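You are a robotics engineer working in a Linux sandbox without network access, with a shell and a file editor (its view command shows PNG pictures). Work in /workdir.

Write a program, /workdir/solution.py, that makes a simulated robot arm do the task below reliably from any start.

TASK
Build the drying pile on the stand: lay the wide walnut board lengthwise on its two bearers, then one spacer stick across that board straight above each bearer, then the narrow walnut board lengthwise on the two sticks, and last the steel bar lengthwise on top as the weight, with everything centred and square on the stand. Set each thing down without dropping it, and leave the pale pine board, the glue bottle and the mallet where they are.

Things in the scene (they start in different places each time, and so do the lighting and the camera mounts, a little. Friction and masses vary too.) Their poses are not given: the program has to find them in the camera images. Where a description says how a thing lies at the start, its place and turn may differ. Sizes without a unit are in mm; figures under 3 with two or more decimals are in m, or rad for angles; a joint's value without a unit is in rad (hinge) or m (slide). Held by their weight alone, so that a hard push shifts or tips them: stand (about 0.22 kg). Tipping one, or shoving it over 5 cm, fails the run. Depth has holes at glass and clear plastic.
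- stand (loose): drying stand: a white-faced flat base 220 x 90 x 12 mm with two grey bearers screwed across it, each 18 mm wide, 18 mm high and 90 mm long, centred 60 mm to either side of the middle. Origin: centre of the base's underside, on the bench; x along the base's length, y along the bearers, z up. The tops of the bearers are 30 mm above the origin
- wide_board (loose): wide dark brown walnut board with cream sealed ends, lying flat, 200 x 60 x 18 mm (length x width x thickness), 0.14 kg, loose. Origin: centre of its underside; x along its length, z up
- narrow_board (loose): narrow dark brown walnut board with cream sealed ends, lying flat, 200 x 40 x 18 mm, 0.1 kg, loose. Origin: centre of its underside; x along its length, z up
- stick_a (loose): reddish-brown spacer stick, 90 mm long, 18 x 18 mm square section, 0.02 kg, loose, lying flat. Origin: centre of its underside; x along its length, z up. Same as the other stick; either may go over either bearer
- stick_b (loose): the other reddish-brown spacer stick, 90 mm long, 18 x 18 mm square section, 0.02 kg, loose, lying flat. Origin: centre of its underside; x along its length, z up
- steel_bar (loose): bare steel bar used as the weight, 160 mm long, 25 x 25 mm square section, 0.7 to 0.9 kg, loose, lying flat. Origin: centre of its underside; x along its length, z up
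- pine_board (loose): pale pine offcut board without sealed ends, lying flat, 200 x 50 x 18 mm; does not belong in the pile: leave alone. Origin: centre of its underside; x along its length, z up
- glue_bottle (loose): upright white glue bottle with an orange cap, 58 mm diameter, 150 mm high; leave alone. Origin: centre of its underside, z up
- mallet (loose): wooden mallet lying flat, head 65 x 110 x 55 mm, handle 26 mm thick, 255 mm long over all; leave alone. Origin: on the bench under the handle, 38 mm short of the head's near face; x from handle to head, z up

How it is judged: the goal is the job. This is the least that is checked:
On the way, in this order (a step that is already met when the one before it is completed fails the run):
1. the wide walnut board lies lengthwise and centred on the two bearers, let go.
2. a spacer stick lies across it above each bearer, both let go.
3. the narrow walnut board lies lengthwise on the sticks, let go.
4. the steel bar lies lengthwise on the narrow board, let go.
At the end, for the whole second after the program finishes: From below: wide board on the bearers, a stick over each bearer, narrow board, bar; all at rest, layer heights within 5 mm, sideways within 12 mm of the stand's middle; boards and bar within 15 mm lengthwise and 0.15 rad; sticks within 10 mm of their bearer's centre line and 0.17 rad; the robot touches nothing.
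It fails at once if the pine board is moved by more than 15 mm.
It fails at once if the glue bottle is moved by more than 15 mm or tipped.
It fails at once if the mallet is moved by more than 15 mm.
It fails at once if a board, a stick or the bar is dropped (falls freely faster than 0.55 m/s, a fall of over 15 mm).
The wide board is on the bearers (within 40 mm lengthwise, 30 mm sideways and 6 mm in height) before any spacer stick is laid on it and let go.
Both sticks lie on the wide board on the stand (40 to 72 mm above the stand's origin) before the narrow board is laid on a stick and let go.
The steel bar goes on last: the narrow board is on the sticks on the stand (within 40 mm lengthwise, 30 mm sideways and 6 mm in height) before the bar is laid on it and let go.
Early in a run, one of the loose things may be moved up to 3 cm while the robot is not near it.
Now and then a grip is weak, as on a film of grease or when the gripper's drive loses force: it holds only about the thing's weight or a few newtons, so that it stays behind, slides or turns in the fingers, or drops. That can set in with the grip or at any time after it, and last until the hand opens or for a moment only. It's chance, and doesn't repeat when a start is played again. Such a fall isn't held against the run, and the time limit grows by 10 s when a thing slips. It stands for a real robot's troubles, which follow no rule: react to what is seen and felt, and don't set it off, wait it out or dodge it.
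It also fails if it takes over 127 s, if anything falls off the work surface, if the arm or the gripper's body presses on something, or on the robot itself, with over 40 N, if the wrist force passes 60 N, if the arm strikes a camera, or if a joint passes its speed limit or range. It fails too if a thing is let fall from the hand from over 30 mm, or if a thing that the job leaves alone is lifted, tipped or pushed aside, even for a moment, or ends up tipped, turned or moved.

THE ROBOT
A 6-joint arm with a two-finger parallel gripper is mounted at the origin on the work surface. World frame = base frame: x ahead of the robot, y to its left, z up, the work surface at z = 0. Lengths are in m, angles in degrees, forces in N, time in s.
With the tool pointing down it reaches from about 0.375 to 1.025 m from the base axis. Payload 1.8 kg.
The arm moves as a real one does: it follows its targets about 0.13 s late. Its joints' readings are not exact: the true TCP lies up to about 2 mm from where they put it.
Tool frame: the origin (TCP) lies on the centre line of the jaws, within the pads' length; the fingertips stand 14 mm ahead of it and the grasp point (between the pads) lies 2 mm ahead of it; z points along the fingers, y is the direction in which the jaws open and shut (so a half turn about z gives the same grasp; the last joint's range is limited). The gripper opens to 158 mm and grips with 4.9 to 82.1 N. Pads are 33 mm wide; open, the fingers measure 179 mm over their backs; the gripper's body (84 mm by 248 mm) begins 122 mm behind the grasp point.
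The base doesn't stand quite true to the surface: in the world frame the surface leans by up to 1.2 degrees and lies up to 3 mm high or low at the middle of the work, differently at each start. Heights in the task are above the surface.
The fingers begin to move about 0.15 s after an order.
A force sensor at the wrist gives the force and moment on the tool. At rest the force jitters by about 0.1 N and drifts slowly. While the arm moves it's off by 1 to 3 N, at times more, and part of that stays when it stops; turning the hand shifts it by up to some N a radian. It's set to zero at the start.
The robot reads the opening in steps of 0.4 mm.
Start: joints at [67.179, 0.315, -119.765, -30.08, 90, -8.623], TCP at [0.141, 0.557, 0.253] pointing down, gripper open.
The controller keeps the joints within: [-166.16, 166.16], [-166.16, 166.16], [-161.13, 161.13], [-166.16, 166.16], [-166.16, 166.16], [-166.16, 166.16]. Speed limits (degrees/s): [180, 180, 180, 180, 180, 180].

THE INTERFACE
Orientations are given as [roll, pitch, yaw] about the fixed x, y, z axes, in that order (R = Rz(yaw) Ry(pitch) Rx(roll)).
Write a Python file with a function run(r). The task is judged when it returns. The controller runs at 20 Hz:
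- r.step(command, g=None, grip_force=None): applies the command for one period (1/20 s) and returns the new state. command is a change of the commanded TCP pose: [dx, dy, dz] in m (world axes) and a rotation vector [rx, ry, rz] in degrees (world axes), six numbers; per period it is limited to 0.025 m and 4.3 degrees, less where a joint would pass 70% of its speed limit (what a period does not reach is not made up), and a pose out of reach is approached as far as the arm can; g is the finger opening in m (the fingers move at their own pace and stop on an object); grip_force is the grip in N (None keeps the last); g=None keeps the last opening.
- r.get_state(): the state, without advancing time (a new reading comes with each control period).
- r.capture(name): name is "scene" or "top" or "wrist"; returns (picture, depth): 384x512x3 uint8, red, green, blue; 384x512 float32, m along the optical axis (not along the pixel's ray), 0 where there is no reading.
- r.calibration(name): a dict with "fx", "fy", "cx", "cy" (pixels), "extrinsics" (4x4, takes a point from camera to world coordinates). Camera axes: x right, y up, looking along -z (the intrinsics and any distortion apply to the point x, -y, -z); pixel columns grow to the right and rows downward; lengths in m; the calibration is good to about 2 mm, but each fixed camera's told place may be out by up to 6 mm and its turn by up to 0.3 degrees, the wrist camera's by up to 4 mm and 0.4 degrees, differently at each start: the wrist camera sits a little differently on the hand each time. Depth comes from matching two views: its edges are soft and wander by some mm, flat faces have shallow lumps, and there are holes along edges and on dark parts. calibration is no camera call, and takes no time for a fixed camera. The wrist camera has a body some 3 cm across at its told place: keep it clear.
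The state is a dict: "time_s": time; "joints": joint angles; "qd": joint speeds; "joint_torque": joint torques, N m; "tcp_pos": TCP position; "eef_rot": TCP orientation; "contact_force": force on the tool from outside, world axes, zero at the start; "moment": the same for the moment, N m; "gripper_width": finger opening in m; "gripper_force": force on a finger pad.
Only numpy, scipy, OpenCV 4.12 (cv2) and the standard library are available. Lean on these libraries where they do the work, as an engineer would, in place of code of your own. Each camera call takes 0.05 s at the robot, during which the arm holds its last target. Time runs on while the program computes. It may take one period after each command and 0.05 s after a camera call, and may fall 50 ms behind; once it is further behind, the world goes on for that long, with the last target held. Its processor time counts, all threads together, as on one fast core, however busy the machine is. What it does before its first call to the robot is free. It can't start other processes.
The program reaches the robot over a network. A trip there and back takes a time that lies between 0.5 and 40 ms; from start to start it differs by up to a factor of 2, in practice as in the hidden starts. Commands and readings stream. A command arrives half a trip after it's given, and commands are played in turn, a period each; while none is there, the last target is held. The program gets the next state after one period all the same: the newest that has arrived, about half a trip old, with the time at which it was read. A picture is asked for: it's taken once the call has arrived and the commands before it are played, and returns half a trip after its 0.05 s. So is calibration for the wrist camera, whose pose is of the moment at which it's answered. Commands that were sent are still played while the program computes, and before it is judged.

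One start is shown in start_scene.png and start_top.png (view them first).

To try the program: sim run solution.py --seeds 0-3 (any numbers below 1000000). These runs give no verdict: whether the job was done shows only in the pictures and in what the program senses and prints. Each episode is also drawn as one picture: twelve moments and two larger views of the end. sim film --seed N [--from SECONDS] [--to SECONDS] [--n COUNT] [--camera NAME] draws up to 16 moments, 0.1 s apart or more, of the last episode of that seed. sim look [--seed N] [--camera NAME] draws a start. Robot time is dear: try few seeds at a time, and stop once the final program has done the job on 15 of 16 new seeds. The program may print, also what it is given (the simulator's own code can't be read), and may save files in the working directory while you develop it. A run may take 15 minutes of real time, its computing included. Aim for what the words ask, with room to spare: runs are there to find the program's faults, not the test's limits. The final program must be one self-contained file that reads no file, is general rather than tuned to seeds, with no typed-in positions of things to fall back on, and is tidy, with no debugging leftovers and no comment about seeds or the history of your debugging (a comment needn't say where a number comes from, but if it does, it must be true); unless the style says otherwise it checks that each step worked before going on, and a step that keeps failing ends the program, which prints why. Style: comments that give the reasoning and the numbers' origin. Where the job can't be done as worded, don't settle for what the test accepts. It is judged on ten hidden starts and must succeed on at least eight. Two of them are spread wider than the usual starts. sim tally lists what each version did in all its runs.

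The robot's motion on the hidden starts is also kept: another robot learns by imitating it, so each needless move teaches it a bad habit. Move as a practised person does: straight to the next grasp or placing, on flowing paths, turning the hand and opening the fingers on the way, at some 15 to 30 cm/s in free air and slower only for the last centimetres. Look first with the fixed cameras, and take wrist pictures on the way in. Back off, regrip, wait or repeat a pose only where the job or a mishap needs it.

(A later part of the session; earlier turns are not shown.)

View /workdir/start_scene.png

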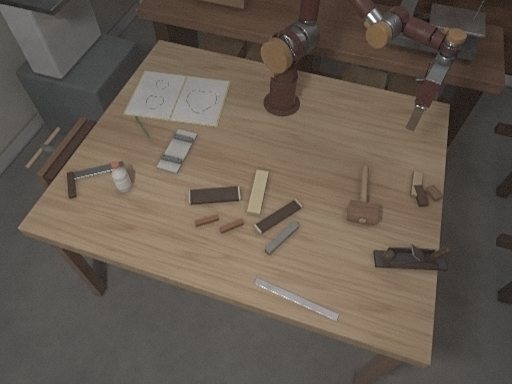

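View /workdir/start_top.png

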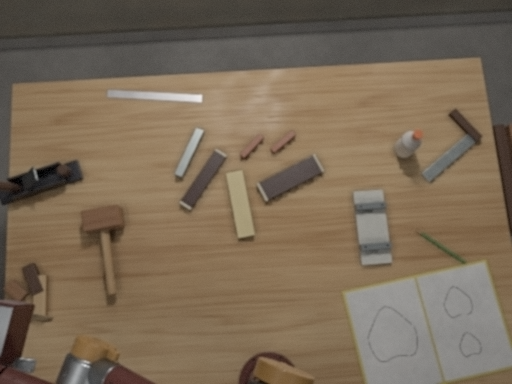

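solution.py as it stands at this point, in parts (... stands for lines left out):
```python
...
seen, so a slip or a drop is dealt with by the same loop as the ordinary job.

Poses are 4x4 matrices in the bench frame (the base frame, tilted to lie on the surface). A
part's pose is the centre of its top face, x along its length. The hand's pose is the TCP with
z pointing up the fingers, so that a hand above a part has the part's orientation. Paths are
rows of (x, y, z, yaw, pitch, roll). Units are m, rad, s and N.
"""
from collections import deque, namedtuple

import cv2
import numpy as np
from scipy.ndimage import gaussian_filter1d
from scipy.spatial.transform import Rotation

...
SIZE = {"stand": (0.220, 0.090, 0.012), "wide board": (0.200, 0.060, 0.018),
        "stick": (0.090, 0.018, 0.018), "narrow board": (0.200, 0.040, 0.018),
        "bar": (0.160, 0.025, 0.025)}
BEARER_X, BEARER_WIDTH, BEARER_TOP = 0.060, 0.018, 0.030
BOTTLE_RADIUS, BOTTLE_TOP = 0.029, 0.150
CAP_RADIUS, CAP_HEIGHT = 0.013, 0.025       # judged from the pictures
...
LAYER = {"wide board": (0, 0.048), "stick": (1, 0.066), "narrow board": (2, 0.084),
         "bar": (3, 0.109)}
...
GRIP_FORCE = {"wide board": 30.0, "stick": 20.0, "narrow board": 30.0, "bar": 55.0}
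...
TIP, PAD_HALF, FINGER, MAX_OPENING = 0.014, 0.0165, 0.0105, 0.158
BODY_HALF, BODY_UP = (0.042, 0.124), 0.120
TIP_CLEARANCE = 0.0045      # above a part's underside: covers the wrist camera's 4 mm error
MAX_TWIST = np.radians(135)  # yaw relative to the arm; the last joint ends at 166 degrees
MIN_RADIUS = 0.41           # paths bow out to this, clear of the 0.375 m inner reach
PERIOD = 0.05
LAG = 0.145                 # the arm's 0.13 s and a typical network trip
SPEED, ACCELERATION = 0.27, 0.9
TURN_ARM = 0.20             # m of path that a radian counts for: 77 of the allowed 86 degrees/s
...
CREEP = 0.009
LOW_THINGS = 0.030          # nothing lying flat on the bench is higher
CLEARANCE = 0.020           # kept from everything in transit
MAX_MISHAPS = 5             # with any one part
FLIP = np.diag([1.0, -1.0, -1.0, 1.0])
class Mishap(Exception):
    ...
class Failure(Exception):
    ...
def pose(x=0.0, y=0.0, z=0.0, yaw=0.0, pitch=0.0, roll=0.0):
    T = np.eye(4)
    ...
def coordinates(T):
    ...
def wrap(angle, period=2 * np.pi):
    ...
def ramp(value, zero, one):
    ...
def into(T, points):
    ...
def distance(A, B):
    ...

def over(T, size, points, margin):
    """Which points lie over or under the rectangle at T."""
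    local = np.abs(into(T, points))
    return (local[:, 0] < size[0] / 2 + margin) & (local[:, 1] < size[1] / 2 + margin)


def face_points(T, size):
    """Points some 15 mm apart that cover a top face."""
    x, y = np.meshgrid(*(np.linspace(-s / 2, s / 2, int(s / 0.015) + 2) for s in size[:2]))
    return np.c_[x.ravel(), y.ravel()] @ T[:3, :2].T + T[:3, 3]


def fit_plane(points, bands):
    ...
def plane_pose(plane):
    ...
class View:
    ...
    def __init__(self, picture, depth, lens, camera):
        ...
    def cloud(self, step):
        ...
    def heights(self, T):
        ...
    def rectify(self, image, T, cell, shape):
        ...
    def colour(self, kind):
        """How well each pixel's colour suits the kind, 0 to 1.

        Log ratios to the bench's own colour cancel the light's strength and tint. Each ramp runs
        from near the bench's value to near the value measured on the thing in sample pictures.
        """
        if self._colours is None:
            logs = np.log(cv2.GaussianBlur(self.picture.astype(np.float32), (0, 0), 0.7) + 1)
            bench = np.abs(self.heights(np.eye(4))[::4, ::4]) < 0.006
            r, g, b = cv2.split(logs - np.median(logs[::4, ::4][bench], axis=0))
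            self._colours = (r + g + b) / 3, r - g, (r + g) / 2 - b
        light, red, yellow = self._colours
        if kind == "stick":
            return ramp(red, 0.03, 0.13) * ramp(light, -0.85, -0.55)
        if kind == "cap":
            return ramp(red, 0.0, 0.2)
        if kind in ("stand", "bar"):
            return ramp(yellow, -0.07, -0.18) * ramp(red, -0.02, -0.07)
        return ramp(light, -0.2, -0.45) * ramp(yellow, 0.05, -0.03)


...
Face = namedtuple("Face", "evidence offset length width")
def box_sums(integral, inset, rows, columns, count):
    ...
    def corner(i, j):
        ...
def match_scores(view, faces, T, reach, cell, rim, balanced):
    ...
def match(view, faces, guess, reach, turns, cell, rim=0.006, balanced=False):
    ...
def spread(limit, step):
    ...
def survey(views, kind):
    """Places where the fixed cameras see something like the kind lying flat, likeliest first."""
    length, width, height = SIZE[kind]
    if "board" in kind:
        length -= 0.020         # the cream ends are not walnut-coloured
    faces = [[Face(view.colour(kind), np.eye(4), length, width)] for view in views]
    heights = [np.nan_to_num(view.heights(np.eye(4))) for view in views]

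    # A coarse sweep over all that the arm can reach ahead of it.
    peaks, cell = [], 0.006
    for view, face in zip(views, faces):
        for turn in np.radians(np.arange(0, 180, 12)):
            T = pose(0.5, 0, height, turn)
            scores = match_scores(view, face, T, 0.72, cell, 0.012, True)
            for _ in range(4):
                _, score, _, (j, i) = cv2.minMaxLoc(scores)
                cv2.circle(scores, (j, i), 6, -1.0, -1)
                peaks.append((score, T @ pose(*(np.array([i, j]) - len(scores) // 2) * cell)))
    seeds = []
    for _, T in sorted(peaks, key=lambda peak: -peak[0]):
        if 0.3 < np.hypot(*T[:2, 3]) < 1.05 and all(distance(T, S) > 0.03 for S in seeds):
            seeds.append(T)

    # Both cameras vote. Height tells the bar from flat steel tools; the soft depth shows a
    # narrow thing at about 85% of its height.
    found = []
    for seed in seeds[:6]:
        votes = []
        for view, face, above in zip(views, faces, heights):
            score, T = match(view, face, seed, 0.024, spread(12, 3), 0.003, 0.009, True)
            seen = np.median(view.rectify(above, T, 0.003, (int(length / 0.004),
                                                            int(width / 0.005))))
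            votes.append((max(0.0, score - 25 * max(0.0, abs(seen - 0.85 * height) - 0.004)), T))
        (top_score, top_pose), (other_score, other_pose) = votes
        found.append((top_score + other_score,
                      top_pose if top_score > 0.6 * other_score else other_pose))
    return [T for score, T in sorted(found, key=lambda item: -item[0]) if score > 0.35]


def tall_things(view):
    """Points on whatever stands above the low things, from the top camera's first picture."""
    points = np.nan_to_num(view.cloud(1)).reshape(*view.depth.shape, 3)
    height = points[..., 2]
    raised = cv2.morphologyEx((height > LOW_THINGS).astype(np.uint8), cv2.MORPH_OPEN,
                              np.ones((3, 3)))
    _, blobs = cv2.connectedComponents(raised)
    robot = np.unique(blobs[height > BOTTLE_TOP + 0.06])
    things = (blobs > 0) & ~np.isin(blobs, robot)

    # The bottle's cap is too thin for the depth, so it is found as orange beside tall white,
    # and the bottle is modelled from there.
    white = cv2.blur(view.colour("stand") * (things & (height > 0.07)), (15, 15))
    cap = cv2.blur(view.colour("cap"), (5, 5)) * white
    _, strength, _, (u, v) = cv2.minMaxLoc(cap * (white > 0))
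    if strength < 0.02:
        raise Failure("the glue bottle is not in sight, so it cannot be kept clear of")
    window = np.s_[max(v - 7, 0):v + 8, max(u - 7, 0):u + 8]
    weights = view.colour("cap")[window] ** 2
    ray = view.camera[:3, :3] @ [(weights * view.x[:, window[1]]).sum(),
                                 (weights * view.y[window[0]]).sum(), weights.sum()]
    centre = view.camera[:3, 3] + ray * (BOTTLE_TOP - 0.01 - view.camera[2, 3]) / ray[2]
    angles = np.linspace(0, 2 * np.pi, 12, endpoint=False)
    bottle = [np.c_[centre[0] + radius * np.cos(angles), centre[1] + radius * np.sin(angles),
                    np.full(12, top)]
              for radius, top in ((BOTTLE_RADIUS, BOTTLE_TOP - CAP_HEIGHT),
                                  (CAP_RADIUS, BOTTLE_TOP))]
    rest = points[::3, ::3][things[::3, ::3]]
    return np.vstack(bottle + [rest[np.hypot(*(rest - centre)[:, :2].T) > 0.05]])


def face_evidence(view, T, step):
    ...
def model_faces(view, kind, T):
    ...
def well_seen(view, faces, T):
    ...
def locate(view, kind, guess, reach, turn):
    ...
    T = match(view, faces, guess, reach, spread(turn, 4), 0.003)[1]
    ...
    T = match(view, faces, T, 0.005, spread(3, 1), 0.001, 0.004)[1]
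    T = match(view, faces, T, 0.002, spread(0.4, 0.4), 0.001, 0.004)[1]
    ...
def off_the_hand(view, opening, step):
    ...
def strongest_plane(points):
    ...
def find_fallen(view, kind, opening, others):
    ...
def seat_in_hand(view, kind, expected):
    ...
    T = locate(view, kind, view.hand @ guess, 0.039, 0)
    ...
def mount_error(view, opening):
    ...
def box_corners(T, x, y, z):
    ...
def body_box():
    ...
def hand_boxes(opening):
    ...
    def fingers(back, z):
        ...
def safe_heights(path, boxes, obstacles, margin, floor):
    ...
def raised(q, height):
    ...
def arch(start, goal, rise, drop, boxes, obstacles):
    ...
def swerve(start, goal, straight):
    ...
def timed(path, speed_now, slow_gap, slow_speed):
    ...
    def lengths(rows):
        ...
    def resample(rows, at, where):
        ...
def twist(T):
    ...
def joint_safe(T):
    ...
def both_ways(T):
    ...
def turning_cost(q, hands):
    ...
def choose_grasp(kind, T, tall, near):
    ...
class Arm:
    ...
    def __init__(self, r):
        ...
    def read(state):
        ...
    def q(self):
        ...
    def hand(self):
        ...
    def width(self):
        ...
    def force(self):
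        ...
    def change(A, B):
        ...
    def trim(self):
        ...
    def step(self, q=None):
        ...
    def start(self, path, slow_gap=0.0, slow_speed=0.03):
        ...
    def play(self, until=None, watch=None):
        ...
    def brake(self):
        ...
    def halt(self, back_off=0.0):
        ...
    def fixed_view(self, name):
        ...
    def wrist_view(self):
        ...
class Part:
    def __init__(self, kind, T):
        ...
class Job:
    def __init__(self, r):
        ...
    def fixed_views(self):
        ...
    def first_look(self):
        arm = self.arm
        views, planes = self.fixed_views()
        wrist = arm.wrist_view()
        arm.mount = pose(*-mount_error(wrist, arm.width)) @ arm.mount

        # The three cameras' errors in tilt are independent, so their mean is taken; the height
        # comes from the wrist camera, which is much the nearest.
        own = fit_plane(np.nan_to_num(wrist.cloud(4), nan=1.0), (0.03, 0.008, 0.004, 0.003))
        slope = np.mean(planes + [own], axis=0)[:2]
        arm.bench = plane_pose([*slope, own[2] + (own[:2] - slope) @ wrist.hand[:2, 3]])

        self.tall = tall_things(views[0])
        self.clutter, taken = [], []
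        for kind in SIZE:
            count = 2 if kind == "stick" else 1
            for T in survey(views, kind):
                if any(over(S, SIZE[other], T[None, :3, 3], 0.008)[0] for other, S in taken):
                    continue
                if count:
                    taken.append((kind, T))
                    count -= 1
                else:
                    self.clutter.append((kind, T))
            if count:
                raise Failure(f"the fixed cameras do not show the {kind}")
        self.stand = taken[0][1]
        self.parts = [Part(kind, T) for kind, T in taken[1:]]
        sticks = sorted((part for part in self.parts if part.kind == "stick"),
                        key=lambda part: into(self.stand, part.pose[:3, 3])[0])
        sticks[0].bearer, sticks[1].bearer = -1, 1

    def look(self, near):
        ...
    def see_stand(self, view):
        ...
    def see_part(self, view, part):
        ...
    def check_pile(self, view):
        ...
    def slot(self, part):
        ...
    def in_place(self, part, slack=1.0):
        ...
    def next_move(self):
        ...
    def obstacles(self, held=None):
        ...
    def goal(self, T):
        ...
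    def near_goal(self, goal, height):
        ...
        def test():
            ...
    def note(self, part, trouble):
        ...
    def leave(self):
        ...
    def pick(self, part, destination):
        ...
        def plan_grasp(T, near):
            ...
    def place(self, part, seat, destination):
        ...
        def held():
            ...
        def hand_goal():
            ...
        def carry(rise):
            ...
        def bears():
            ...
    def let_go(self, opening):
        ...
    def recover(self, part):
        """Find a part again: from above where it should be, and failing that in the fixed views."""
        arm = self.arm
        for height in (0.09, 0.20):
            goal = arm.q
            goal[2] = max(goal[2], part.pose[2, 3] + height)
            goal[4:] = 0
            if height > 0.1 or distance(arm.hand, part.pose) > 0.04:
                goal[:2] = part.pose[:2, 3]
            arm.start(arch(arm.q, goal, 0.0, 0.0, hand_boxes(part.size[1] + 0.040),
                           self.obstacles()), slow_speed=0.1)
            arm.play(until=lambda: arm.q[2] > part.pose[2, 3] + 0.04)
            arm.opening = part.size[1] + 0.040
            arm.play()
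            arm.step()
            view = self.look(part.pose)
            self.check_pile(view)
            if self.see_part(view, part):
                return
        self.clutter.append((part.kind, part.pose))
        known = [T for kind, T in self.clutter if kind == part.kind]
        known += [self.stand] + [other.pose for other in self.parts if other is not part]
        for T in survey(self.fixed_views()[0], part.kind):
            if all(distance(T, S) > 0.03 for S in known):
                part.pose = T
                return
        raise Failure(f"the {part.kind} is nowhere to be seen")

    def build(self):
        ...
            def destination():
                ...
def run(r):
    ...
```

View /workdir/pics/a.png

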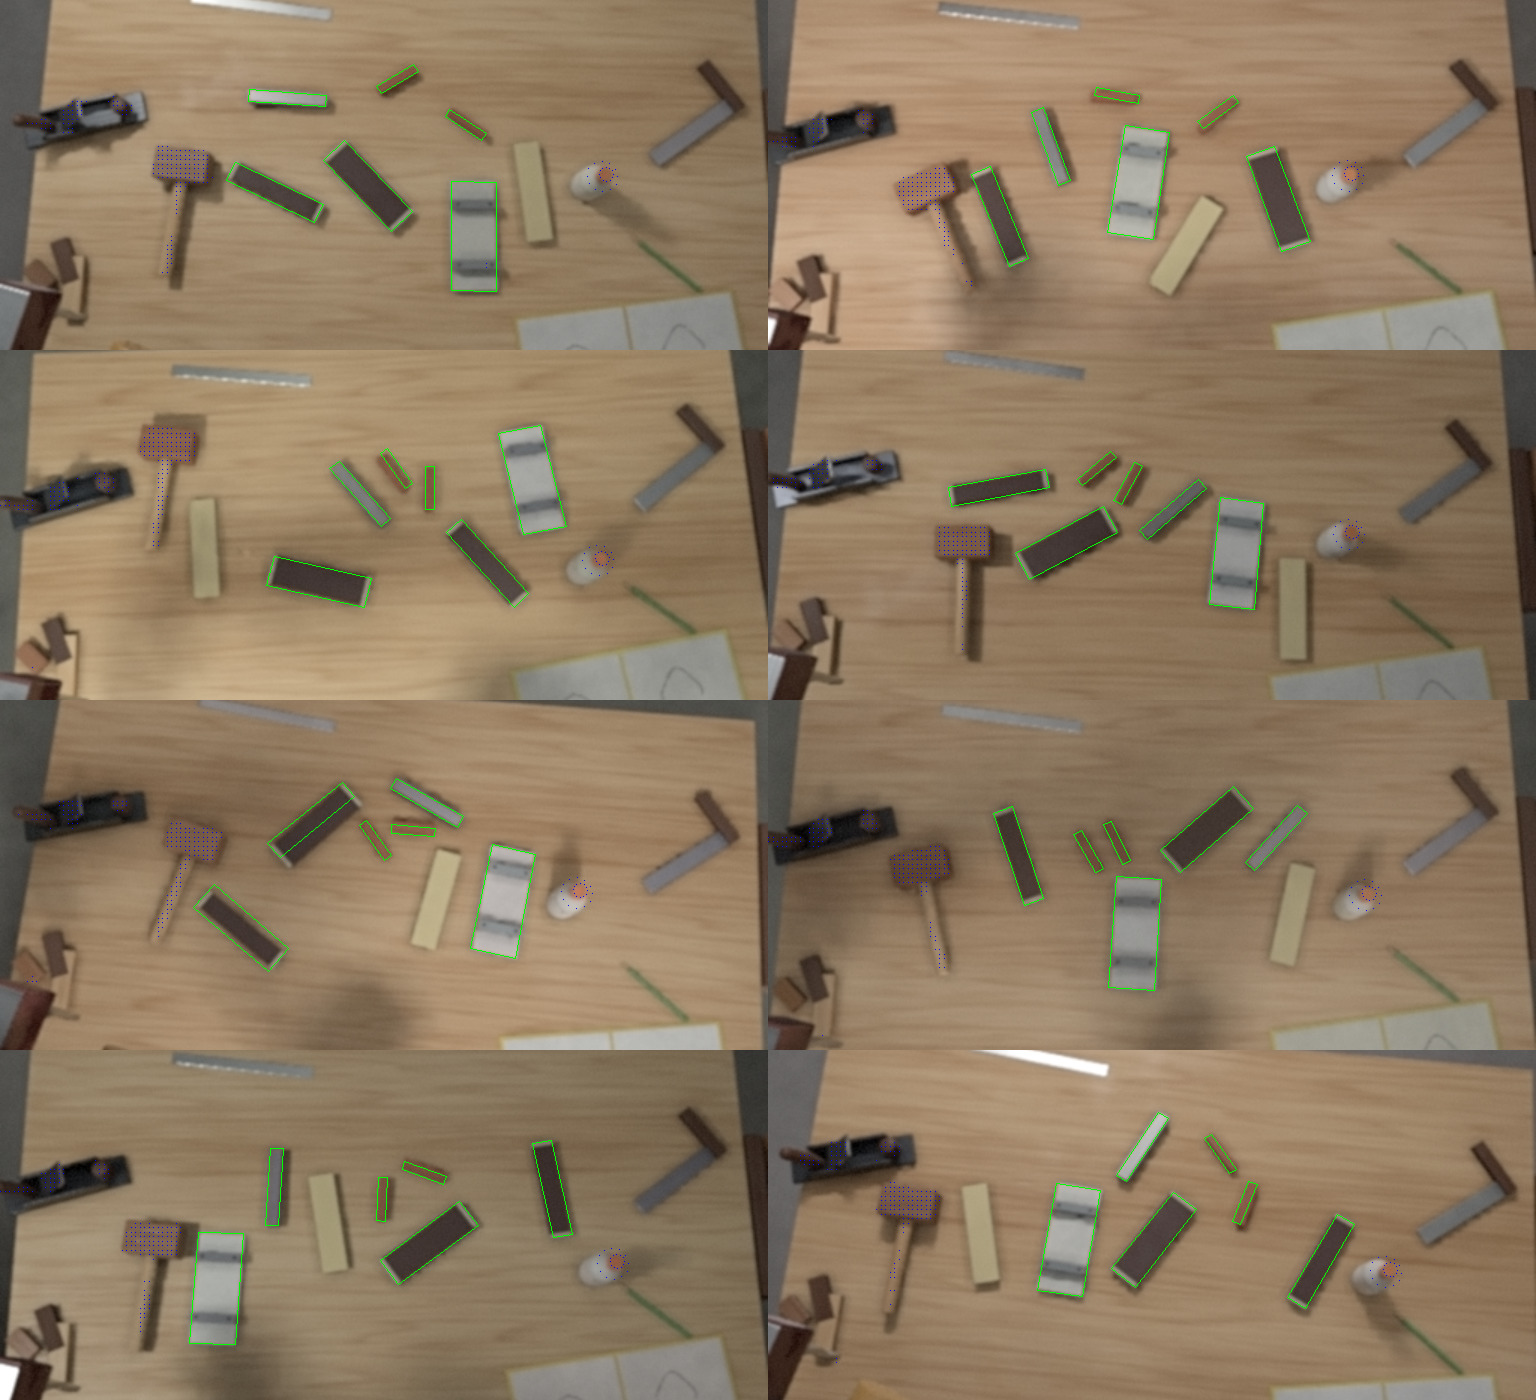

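```bash
cd /workdir; cat > p1.py <<'E'
import re
s=open('solution.py').read()
def rep(a,b):
    global s
    assert s.count(a)==1,(s.count(a),a)
    s=s.replace(a,b)
rep('ramp(red, 0.03, 0.13) * ramp(light, -0.85, -0.55)','ramp(red, 0.03, 0.18) * ramp(light, -0.85, -0.55)')
rep('ramp(light, -0.2, -0.45) * ramp(yellow, 0.05, -0.03)','ramp(light, -0.2, -0.55) * ramp(yellow, 0.04, -0.06)')
a=s.index('    seeds = []');b=s.index('def tall_things')
s=s[:a]+'''    seeds = []
    for _, T in sorted(peaks, key=lambda peak: -peak[0]):
        if 0.3 < np.hypot(*T[:2, 3]) < 1.05 and not any(covers(S, kind, T) for S in seeds):
            seeds.append(T)

    # Both cameras vote, the oblique one with half the weight because side faces blur its
    # outlines. Height tells the bar from flat steel tools; the soft depth shows things about
    # 4 mm too low.
    found = []
    for seed in seeds[:6]:
        votes = []
        for view, face, above in zip(views, faces, heights):
            score, T = match(view, face, seed, 0.024, spread(15, 3), 0.003, 0.009, True)
            seen = np.median(view.rectify(above, T, 0.003, (int(length / 0.004),
                                                            int(width / 0.005))))
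            votes.append((max(0.0, score - 25 * max(0.0, abs(seen + 0.004 - height) - 0.005)), T))
        (top_score, top_pose), (side_score, side_pose) = votes
        found.append((top_score + side_score / 2,
                      top_pose if top_score > side_score / 2 else side_pose))
    places = []
    for score, T in sorted(found, key=lambda item: -item[0]):
        if score > 0.2 and not any(covers(S, kind, T) for _, S in places):
            places.append((score, T))
    return places


def assign(kinds, places):
    """A place for each of the kinds, no two on the same thing, with the best total score."""
    best = -np.inf, None
    for choice in itertools.product(*(places[kind][:3] for kind in kinds)):
        total = sum(score for score, _ in choice)
        things = [(kind, T) for kind, (_, T) in zip(kinds, choice)]
        if total > best[0] and not any(covers(A, kind, B) for (kind, A), (_, B)
                                       in itertools.permutations(things, 2)):
            best = total, things
    if best[1] is None:
        counts = {kind: len(found) for kind, found in places.items()}
        raise Failure(f"the fixed cameras do not show all the parts, only {counts}")
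    return best[1]


'''+s[b:]
rep('from collections','import itertools\nfrom collections')
rep('''def face_points(''','''def covers(A, kind, B):
    """Whether the pose B falls on a thing of this kind at A."""
    return over(A, SIZE[kind], B[None, :3, 3], 0.012)[0]


def face_points(''')
rep('"""Places where the fixed cameras see something like the kind lying flat, likeliest first."""','"""(score, pose) wherever the fixed cameras see something like the kind, likeliest first."""')
a=s.index('        self.clutter, taken');b=s.index('        self.stand = taken')
s=s[:a]+'''        places = {kind: survey(views, kind) for kind in SIZE}
        taken = assign(["stand", "wide board", "stick", "stick", "narrow board", "bar"], places)
        # Look-alikes are remembered, so that a search for a dropped part can pass them over.
        self.clutter = [(kind, T) for kind in SIZE for _, T in places[kind]
                        if not any(covers(S, other, T) for other, S in taken)]
'''+s[b:]
rep('for T in survey(self.fixed','for _, T in survey(self.fixed')
open('solution.py','w').write(s)
t=open('t1.py').read()
t=re.sub(r"src=.*\nS.LOG.*\n","S.LOG=[];_s=S.survey\ndef sv(v,k):\n    r=_s(v,k);S.LOG.append((k,[(round(float(s),2),*T[:2,3].round(2).tolist()) for s,T in r[:4]]));return r\nS.survey=sv\n",t)
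open('t1.py','w').write(t)
E
python3 p1.py; OMP_NUM_THREADS=1 python3 t1.py
cat > dev.py <<'E'
"""development wrapper: runs solution.py and records everything"""
import sys,pickle,time,os,traceback,numpy as np,types
S=types.ModuleType('S');exec(compile(open('/workdir/solution.py').read(),'solution.py','exec'),S.__dict__)
np.set_printoptions(precision=1,suppress=True,linewidth=170)
if os.path.exists('/workdir/hook.py'): exec(open('/workdir/hook.py').read())
class P:
    def __init__(s,r): s.r=r;s.log=[];s.caps={};s.t=time.process_time()
    def get_state(s): return s.r.get_state()
    def calibration(s,n): c=s.r.calibration(n);s.caps.setdefault(n+'_cal',c);return c
    def capture(s,n):
        c=s.r.capture(n);s.caps.setdefault(n,[c]);s.caps.setdefault('st2',s.r.get_state());s.t=time.process_time();return c
    def step(s,c,g=None,f=None):
        dt=time.process_time()-s.t;st=s.r.step(c,g,f);s.t=time.process_time();s.log.append((c,g,f,st,dt));return st
def run(r):
    p=P(r);views=[];ev=[]
    mm=lambda T:(lambda q:np.r_[q[:3]*1e3,np.degrees(q[3:])])(S.coordinates(T))
    def say(*a): ev.append('%.1f '%r.get_state()['time_s']+' '.join(str(x) for x in a))
    L=S.Job.look
    def look(j,near):
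        v=L(j,near);views.append((r.get_state()['time_s'],v.picture,v.depth,v.camera,v.hand,j.stand,[(q.kind,q.pose) for q in j.parts]));say('look',len(views)-1,'level %.1f'%(j.level*1e3),mm(v.hand));return v
    S.Job.look=look
    lo=S.locate
    def locate(v,k,g,*a):
        T=lo(v,k,g,*a);say('   locate',k,None if T is None else mm(np.linalg.solve(g,T)));return T
    S.locate=locate
    sh=S.seat_in_hand
    def seat(v,k,e):
        T=sh(v,k,e);say('   SEAT',k,mm(e),None if T is None else mm(T));return T
    S.seat_in_hand=seat
    h=S.Arm.halt
    def halt(a,**k): say('   halt; left',len(a.plan),a.force);h(a,**k)
    S.Arm.halt=halt
    lv=S.Job.leave
    def leave(j):
        q=j.unchecked;lv(j);T=np.linalg.solve(j.slot(q),q.pose);e=mm(T);e[3]=(e[3]+90)%180-90;say('PLACED',q.kind,e,q.laid)
    S.Job.leave=leave
    cg=S.choose_grasp
    def grasp(k,T,t,n):
        g=cg(k,T,t,n)
        if len(n): say('   grasp',k,g and (mm(g[0]),round(g[1]*1e3)))
        return g
    S.choose_grasp=grasp
    me=S.mount_error
    def m(v,o): e=me(v,o);say('mount',e*1e3);return e
    S.mount_error=m
    try: S.run(p)
    except Exception: print(traceback.format_exc())
    name='%d'%(time.time()*1000%1e8);print('log',name)
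    os.makedirs('/workdir/logs',exist_ok=True)
    pickle.dump((p.log,p.caps,views,ev),open('/workdir/logs/%s.pkl'%name,'wb'))
    open('/workdir/logs/%s.txt'%name,'w').write('\n'.join(ev)+'\n')
    print('\n'.join(e for e in ev if 'PLACED' in e or 'SEAT' in e or 'mount' in e))
E
cat > t2.py <<'E'
import pickle,numpy as np,time,solution as S
np.set_printoptions(precision=1,suppress=True,linewidth=170)
s0,cal,log,pics,top,tc=pickle.load(open('exp.pkl','rb'))
X=np.linalg.solve(S.Arm.read(s0),cal['extrinsics']@S.FLIP)
B=S.plane_pose([np.radians(1.05),np.radians(.2),-.008])
mm=lambda T:(lambda q:np.r_[q[:3]*1e3,np.degrees(q[3:])])(S.coordinates(T))
for tag,a,(im,dep),b,n in pics:
    k={'wide':'wide board','narrow':'narrow board','ref':'wide board'}.get(tag,tag)
    if k not in S.SIZE: continue
    H=np.linalg.solve(B,S.Arm.read(b));v=S.View(im,dep,cal,H@X);v.hand=H
    q=S.coordinates(H);g=S.pose(q[0],q[1],S.SIZE[k][2],q[3])
    t=time.process_time();T=S.locate(v,k,g,.045,20);t1=time.process_time();F=S.find_fallen(v,k,b['gripper_width'],[]) if k!='stand' else None
    print(tag,None if T is None else mm(T),round(t1-t,3),None if F is None else mm(F),round(time.process_time()-t1,3))
E
OMP_NUM_THREADS=1 python3 t2.py
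```

```text
data/cap0.pkl 0.64 mount [ 76.95   19.458 213.674] 207
    stand [(1.23, 0.4, -0.16), (0.68, 0.21, -0.35), (0.64, 0.24, -0.56), (0.63, 0.04, -0.59)]
    wide board [(1.22, 0.5, 0.06), (0.87, 0.48, 0.25), (0.48, 0.63, 0.61), (0.41, 0.59, 0.74)]
    stick [(0.84, 0.63, -0.14), (0.75, 0.72, 0.01)]
    narrow board [(1.16, 0.48, 0.25), (0.8, 0.51, 0.05), (0.31, 0.64, -0.6)]
    bar [(1.2, 0.67, 0.23), (0.65, 0.63, -0.61), (0.52, 0.87, 0.22), (0.43, 0.88, 0.36)]
data/cap1.pkl 0.66 mount [ 79.291  20.983 213.697] 191
    stand [(1.17, 0.52, 0.03), (0.68, 0.14, -0.3), (0.63, 0.18, -0.62), (0.63, 0.05, -0.58)]
    wide board [(1.19, 0.49, -0.25), (0.94, 0.46, 0.3), (0.57, 0.63, 0.61)]
    stick [(0.59, 0.66, -0.13), (0.56, 0.7, 0.08)]
    narrow board [(1.12, 0.46, 0.3), (0.76, 0.49, -0.24), (0.39, 0.62, 0.61)]
    bar [(1.16, 0.6, 0.2), (0.66, 0.61, 0.65), (0.56, 0.87, 0.23), (0.54, 0.88, 0.36)]
    grasp wide board [-0.07   0.    -0.001  0.    -0.     0.   ]
data/cap2.pkl 0.64 mount [ 78.466  17.147 213.682] 212
    stand [(1.17, 0.62, -0.29), (0.65, 0.18, -0.62), (0.65, 0.03, -0.57), (0.64, 0.2, -0.34)]
    wide board [(1.15, 0.42, 0.15), (0.98, 0.45, -0.19), (0.43, 0.62, 0.62), (0.41, 0.66, -0.62)]
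    stick [(0.85, 0.61, -0.08), (0.75, 0.64, -0.01)]
    narrow board [(1.04, 0.45, -0.19), (0.68, 0.44, 0.15), (0.5, 0.57, -0.76), (0.41, 0.64, -0.62)]
    bar [(1.21, 0.6, 0.07), (0.5, 0.62, -0.6), (0.48, 0.86, 0.24), (0.36, 0.87, 0.37)]
data/cap3.pkl 0.65 mount [ 80.281  20.573 213.661] 179
    stand [(1.08, 0.49, -0.17), (0.62, 0.24, -0.55), (0.6, 0.19, -0.63), (0.55, 0.21, -0.35)]
    wide board [(1.26, 0.5, 0.17), (0.87, 0.61, 0.32), (0.66, 0.64, 0.61)]
    stick [(0.82, 0.66, 0.12), (0.78, 0.63, 0.05)]
    narrow board [(1.17, 0.61, 0.32), (0.78, 0.51, 0.18), (0.31, 0.62, 0.7)]
    bar [(1.21, 0.57, -0.04), (0.64, 0.89, 0.37), (0.62, 0.61, 0.65), (0.57, 0.87, 0.23)]
data/cap4.pkl 0.67 mount [ 76.636  20.023 213.679] 192
    stand [(0.96, 0.5, -0.23), (0.8, 0.13, -0.29), (0.69, 0.18, -0.63), (0.6, 0.23, -0.55)]
    wide board [(0.98, 0.41, 0.3), (0.83, 0.63, 0.17), (0.67, 0.63, 0.61)]
    stick [(0.66, 0.61, 0.04), (0.6, 0.64, -0.03)]
    narrow board [(0.96, 0.41, 0.3), (0.6, 0.64, 0.18), (0.47, 0.62, 0.6)]
    bar [(1.12, 0.7, -0.06), (0.49, 0.6, -0.57), (0.44, 0.86, 0.23), (0.39, 0.87, 0.36)]
data/cap5.pkl 0.71 mount [ 77.618  20.966 213.656] 201
    stand [(1.11, 0.43, 0.03), (0.67, 0.24, -0.56), (0.64, 0.06, -0.59), (0.63, 0.19, -0.63)]
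    wide board [(1.06, 0.64, -0.11), (0.74, 0.58, 0.27), (0.72, 0.63, 0.6)]
    stick [(0.67, 0.61, 0.07), (0.66, 0.59, 0.13), (0.32, 0.3, 0.7)]
    narrow board [(0.93, 0.58, 0.27), (0.68, 0.63, -0.12), (0.52, 0.62, 0.6)]
    bar [(1.17, 0.62, -0.25), (0.48, 0.46, -0.01), (0.41, 0.88, 0.36), (0.35, 0.63, -0.6)]
data/cap6.pkl 0.71 mount [ 76.266  21.009 213.715] 176
    stand [(1.07, 0.41, 0.34), (0.68, 0.03, -0.59), (0.67, 0.2, -0.34), (0.67, 0.24, -0.56)]
    wide board [(1.22, 0.49, -0.08), (0.93, 0.6, -0.33), (0.7, 0.63, 0.61)]
    stick [(0.82, 0.58, 0.01), (0.78, 0.64, -0.08)]
    narrow board [(1.06, 0.6, -0.34), (0.77, 0.5, -0.08), (0.56, 0.61, 0.65), (0.5, 0.62, -0.6)]
    bar [(1.2, 0.61, 0.22), (0.72, 0.6, -0.57), (0.54, 0.86, 0.23), (0.41, 0.88, 0.36)]
data/cap7.pkl 0.69 mount [ 76.941  18.692 213.705] 186
    stand [(1.04, 0.49, 0.19), (0.82, 0.14, -0.3), (0.65, 0.19, -0.63), (0.62, 0.24, -0.56)]
    wide board [(1.2, 0.51, 0.02), (0.96, 0.5, -0.32), (0.65, 0.63, 0.61)]
    stick [(0.81, 0.7, -0.1), (0.65, 0.6, -0.16)]
    narrow board [(1.12, 0.5, -0.32), (0.76, 0.52, 0.03), (0.25, 0.6, 0.68)]
    bar [(0.96, 0.7, 0.06), (0.37, 0.6, -0.58), (0.28, 0.89, 0.37), (0.21, 0.88, 0.24)]
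    grasp narrow board [-0.06   0.    -0.001  0.    -0.     0.   ]
ref None 0.029 [476.1  61.3  17.4  44.   -0.2   0.4] 0.091
wide [476.5  60.6  17.1  44.1  -0.2   0.1] 0.022 [476.   61.3  17.1  44.4  -0.2  -0. ] 0.051
stand [ 401.4 -151.2   12.     1.    -0.     0. ] 0.022 None 0.0
stick [ 630.  -137.6   17.3   56.     0.3    2.4] 0.013 [ 629.9 -137.4   17.3   56.     0.3    2.6] 0.044
bar [674.7 232.6  25.4  87.4  -0.   -0.3] 0.018 [674.5 232.5  25.4  87.4  -0.   -0.3] 0.051
narrow [480.4 247.2  17.7  64.   -0.2  -0.1] 0.018 [480.9 247.   17.7  64.   -0.2   0.1] 0.05
```

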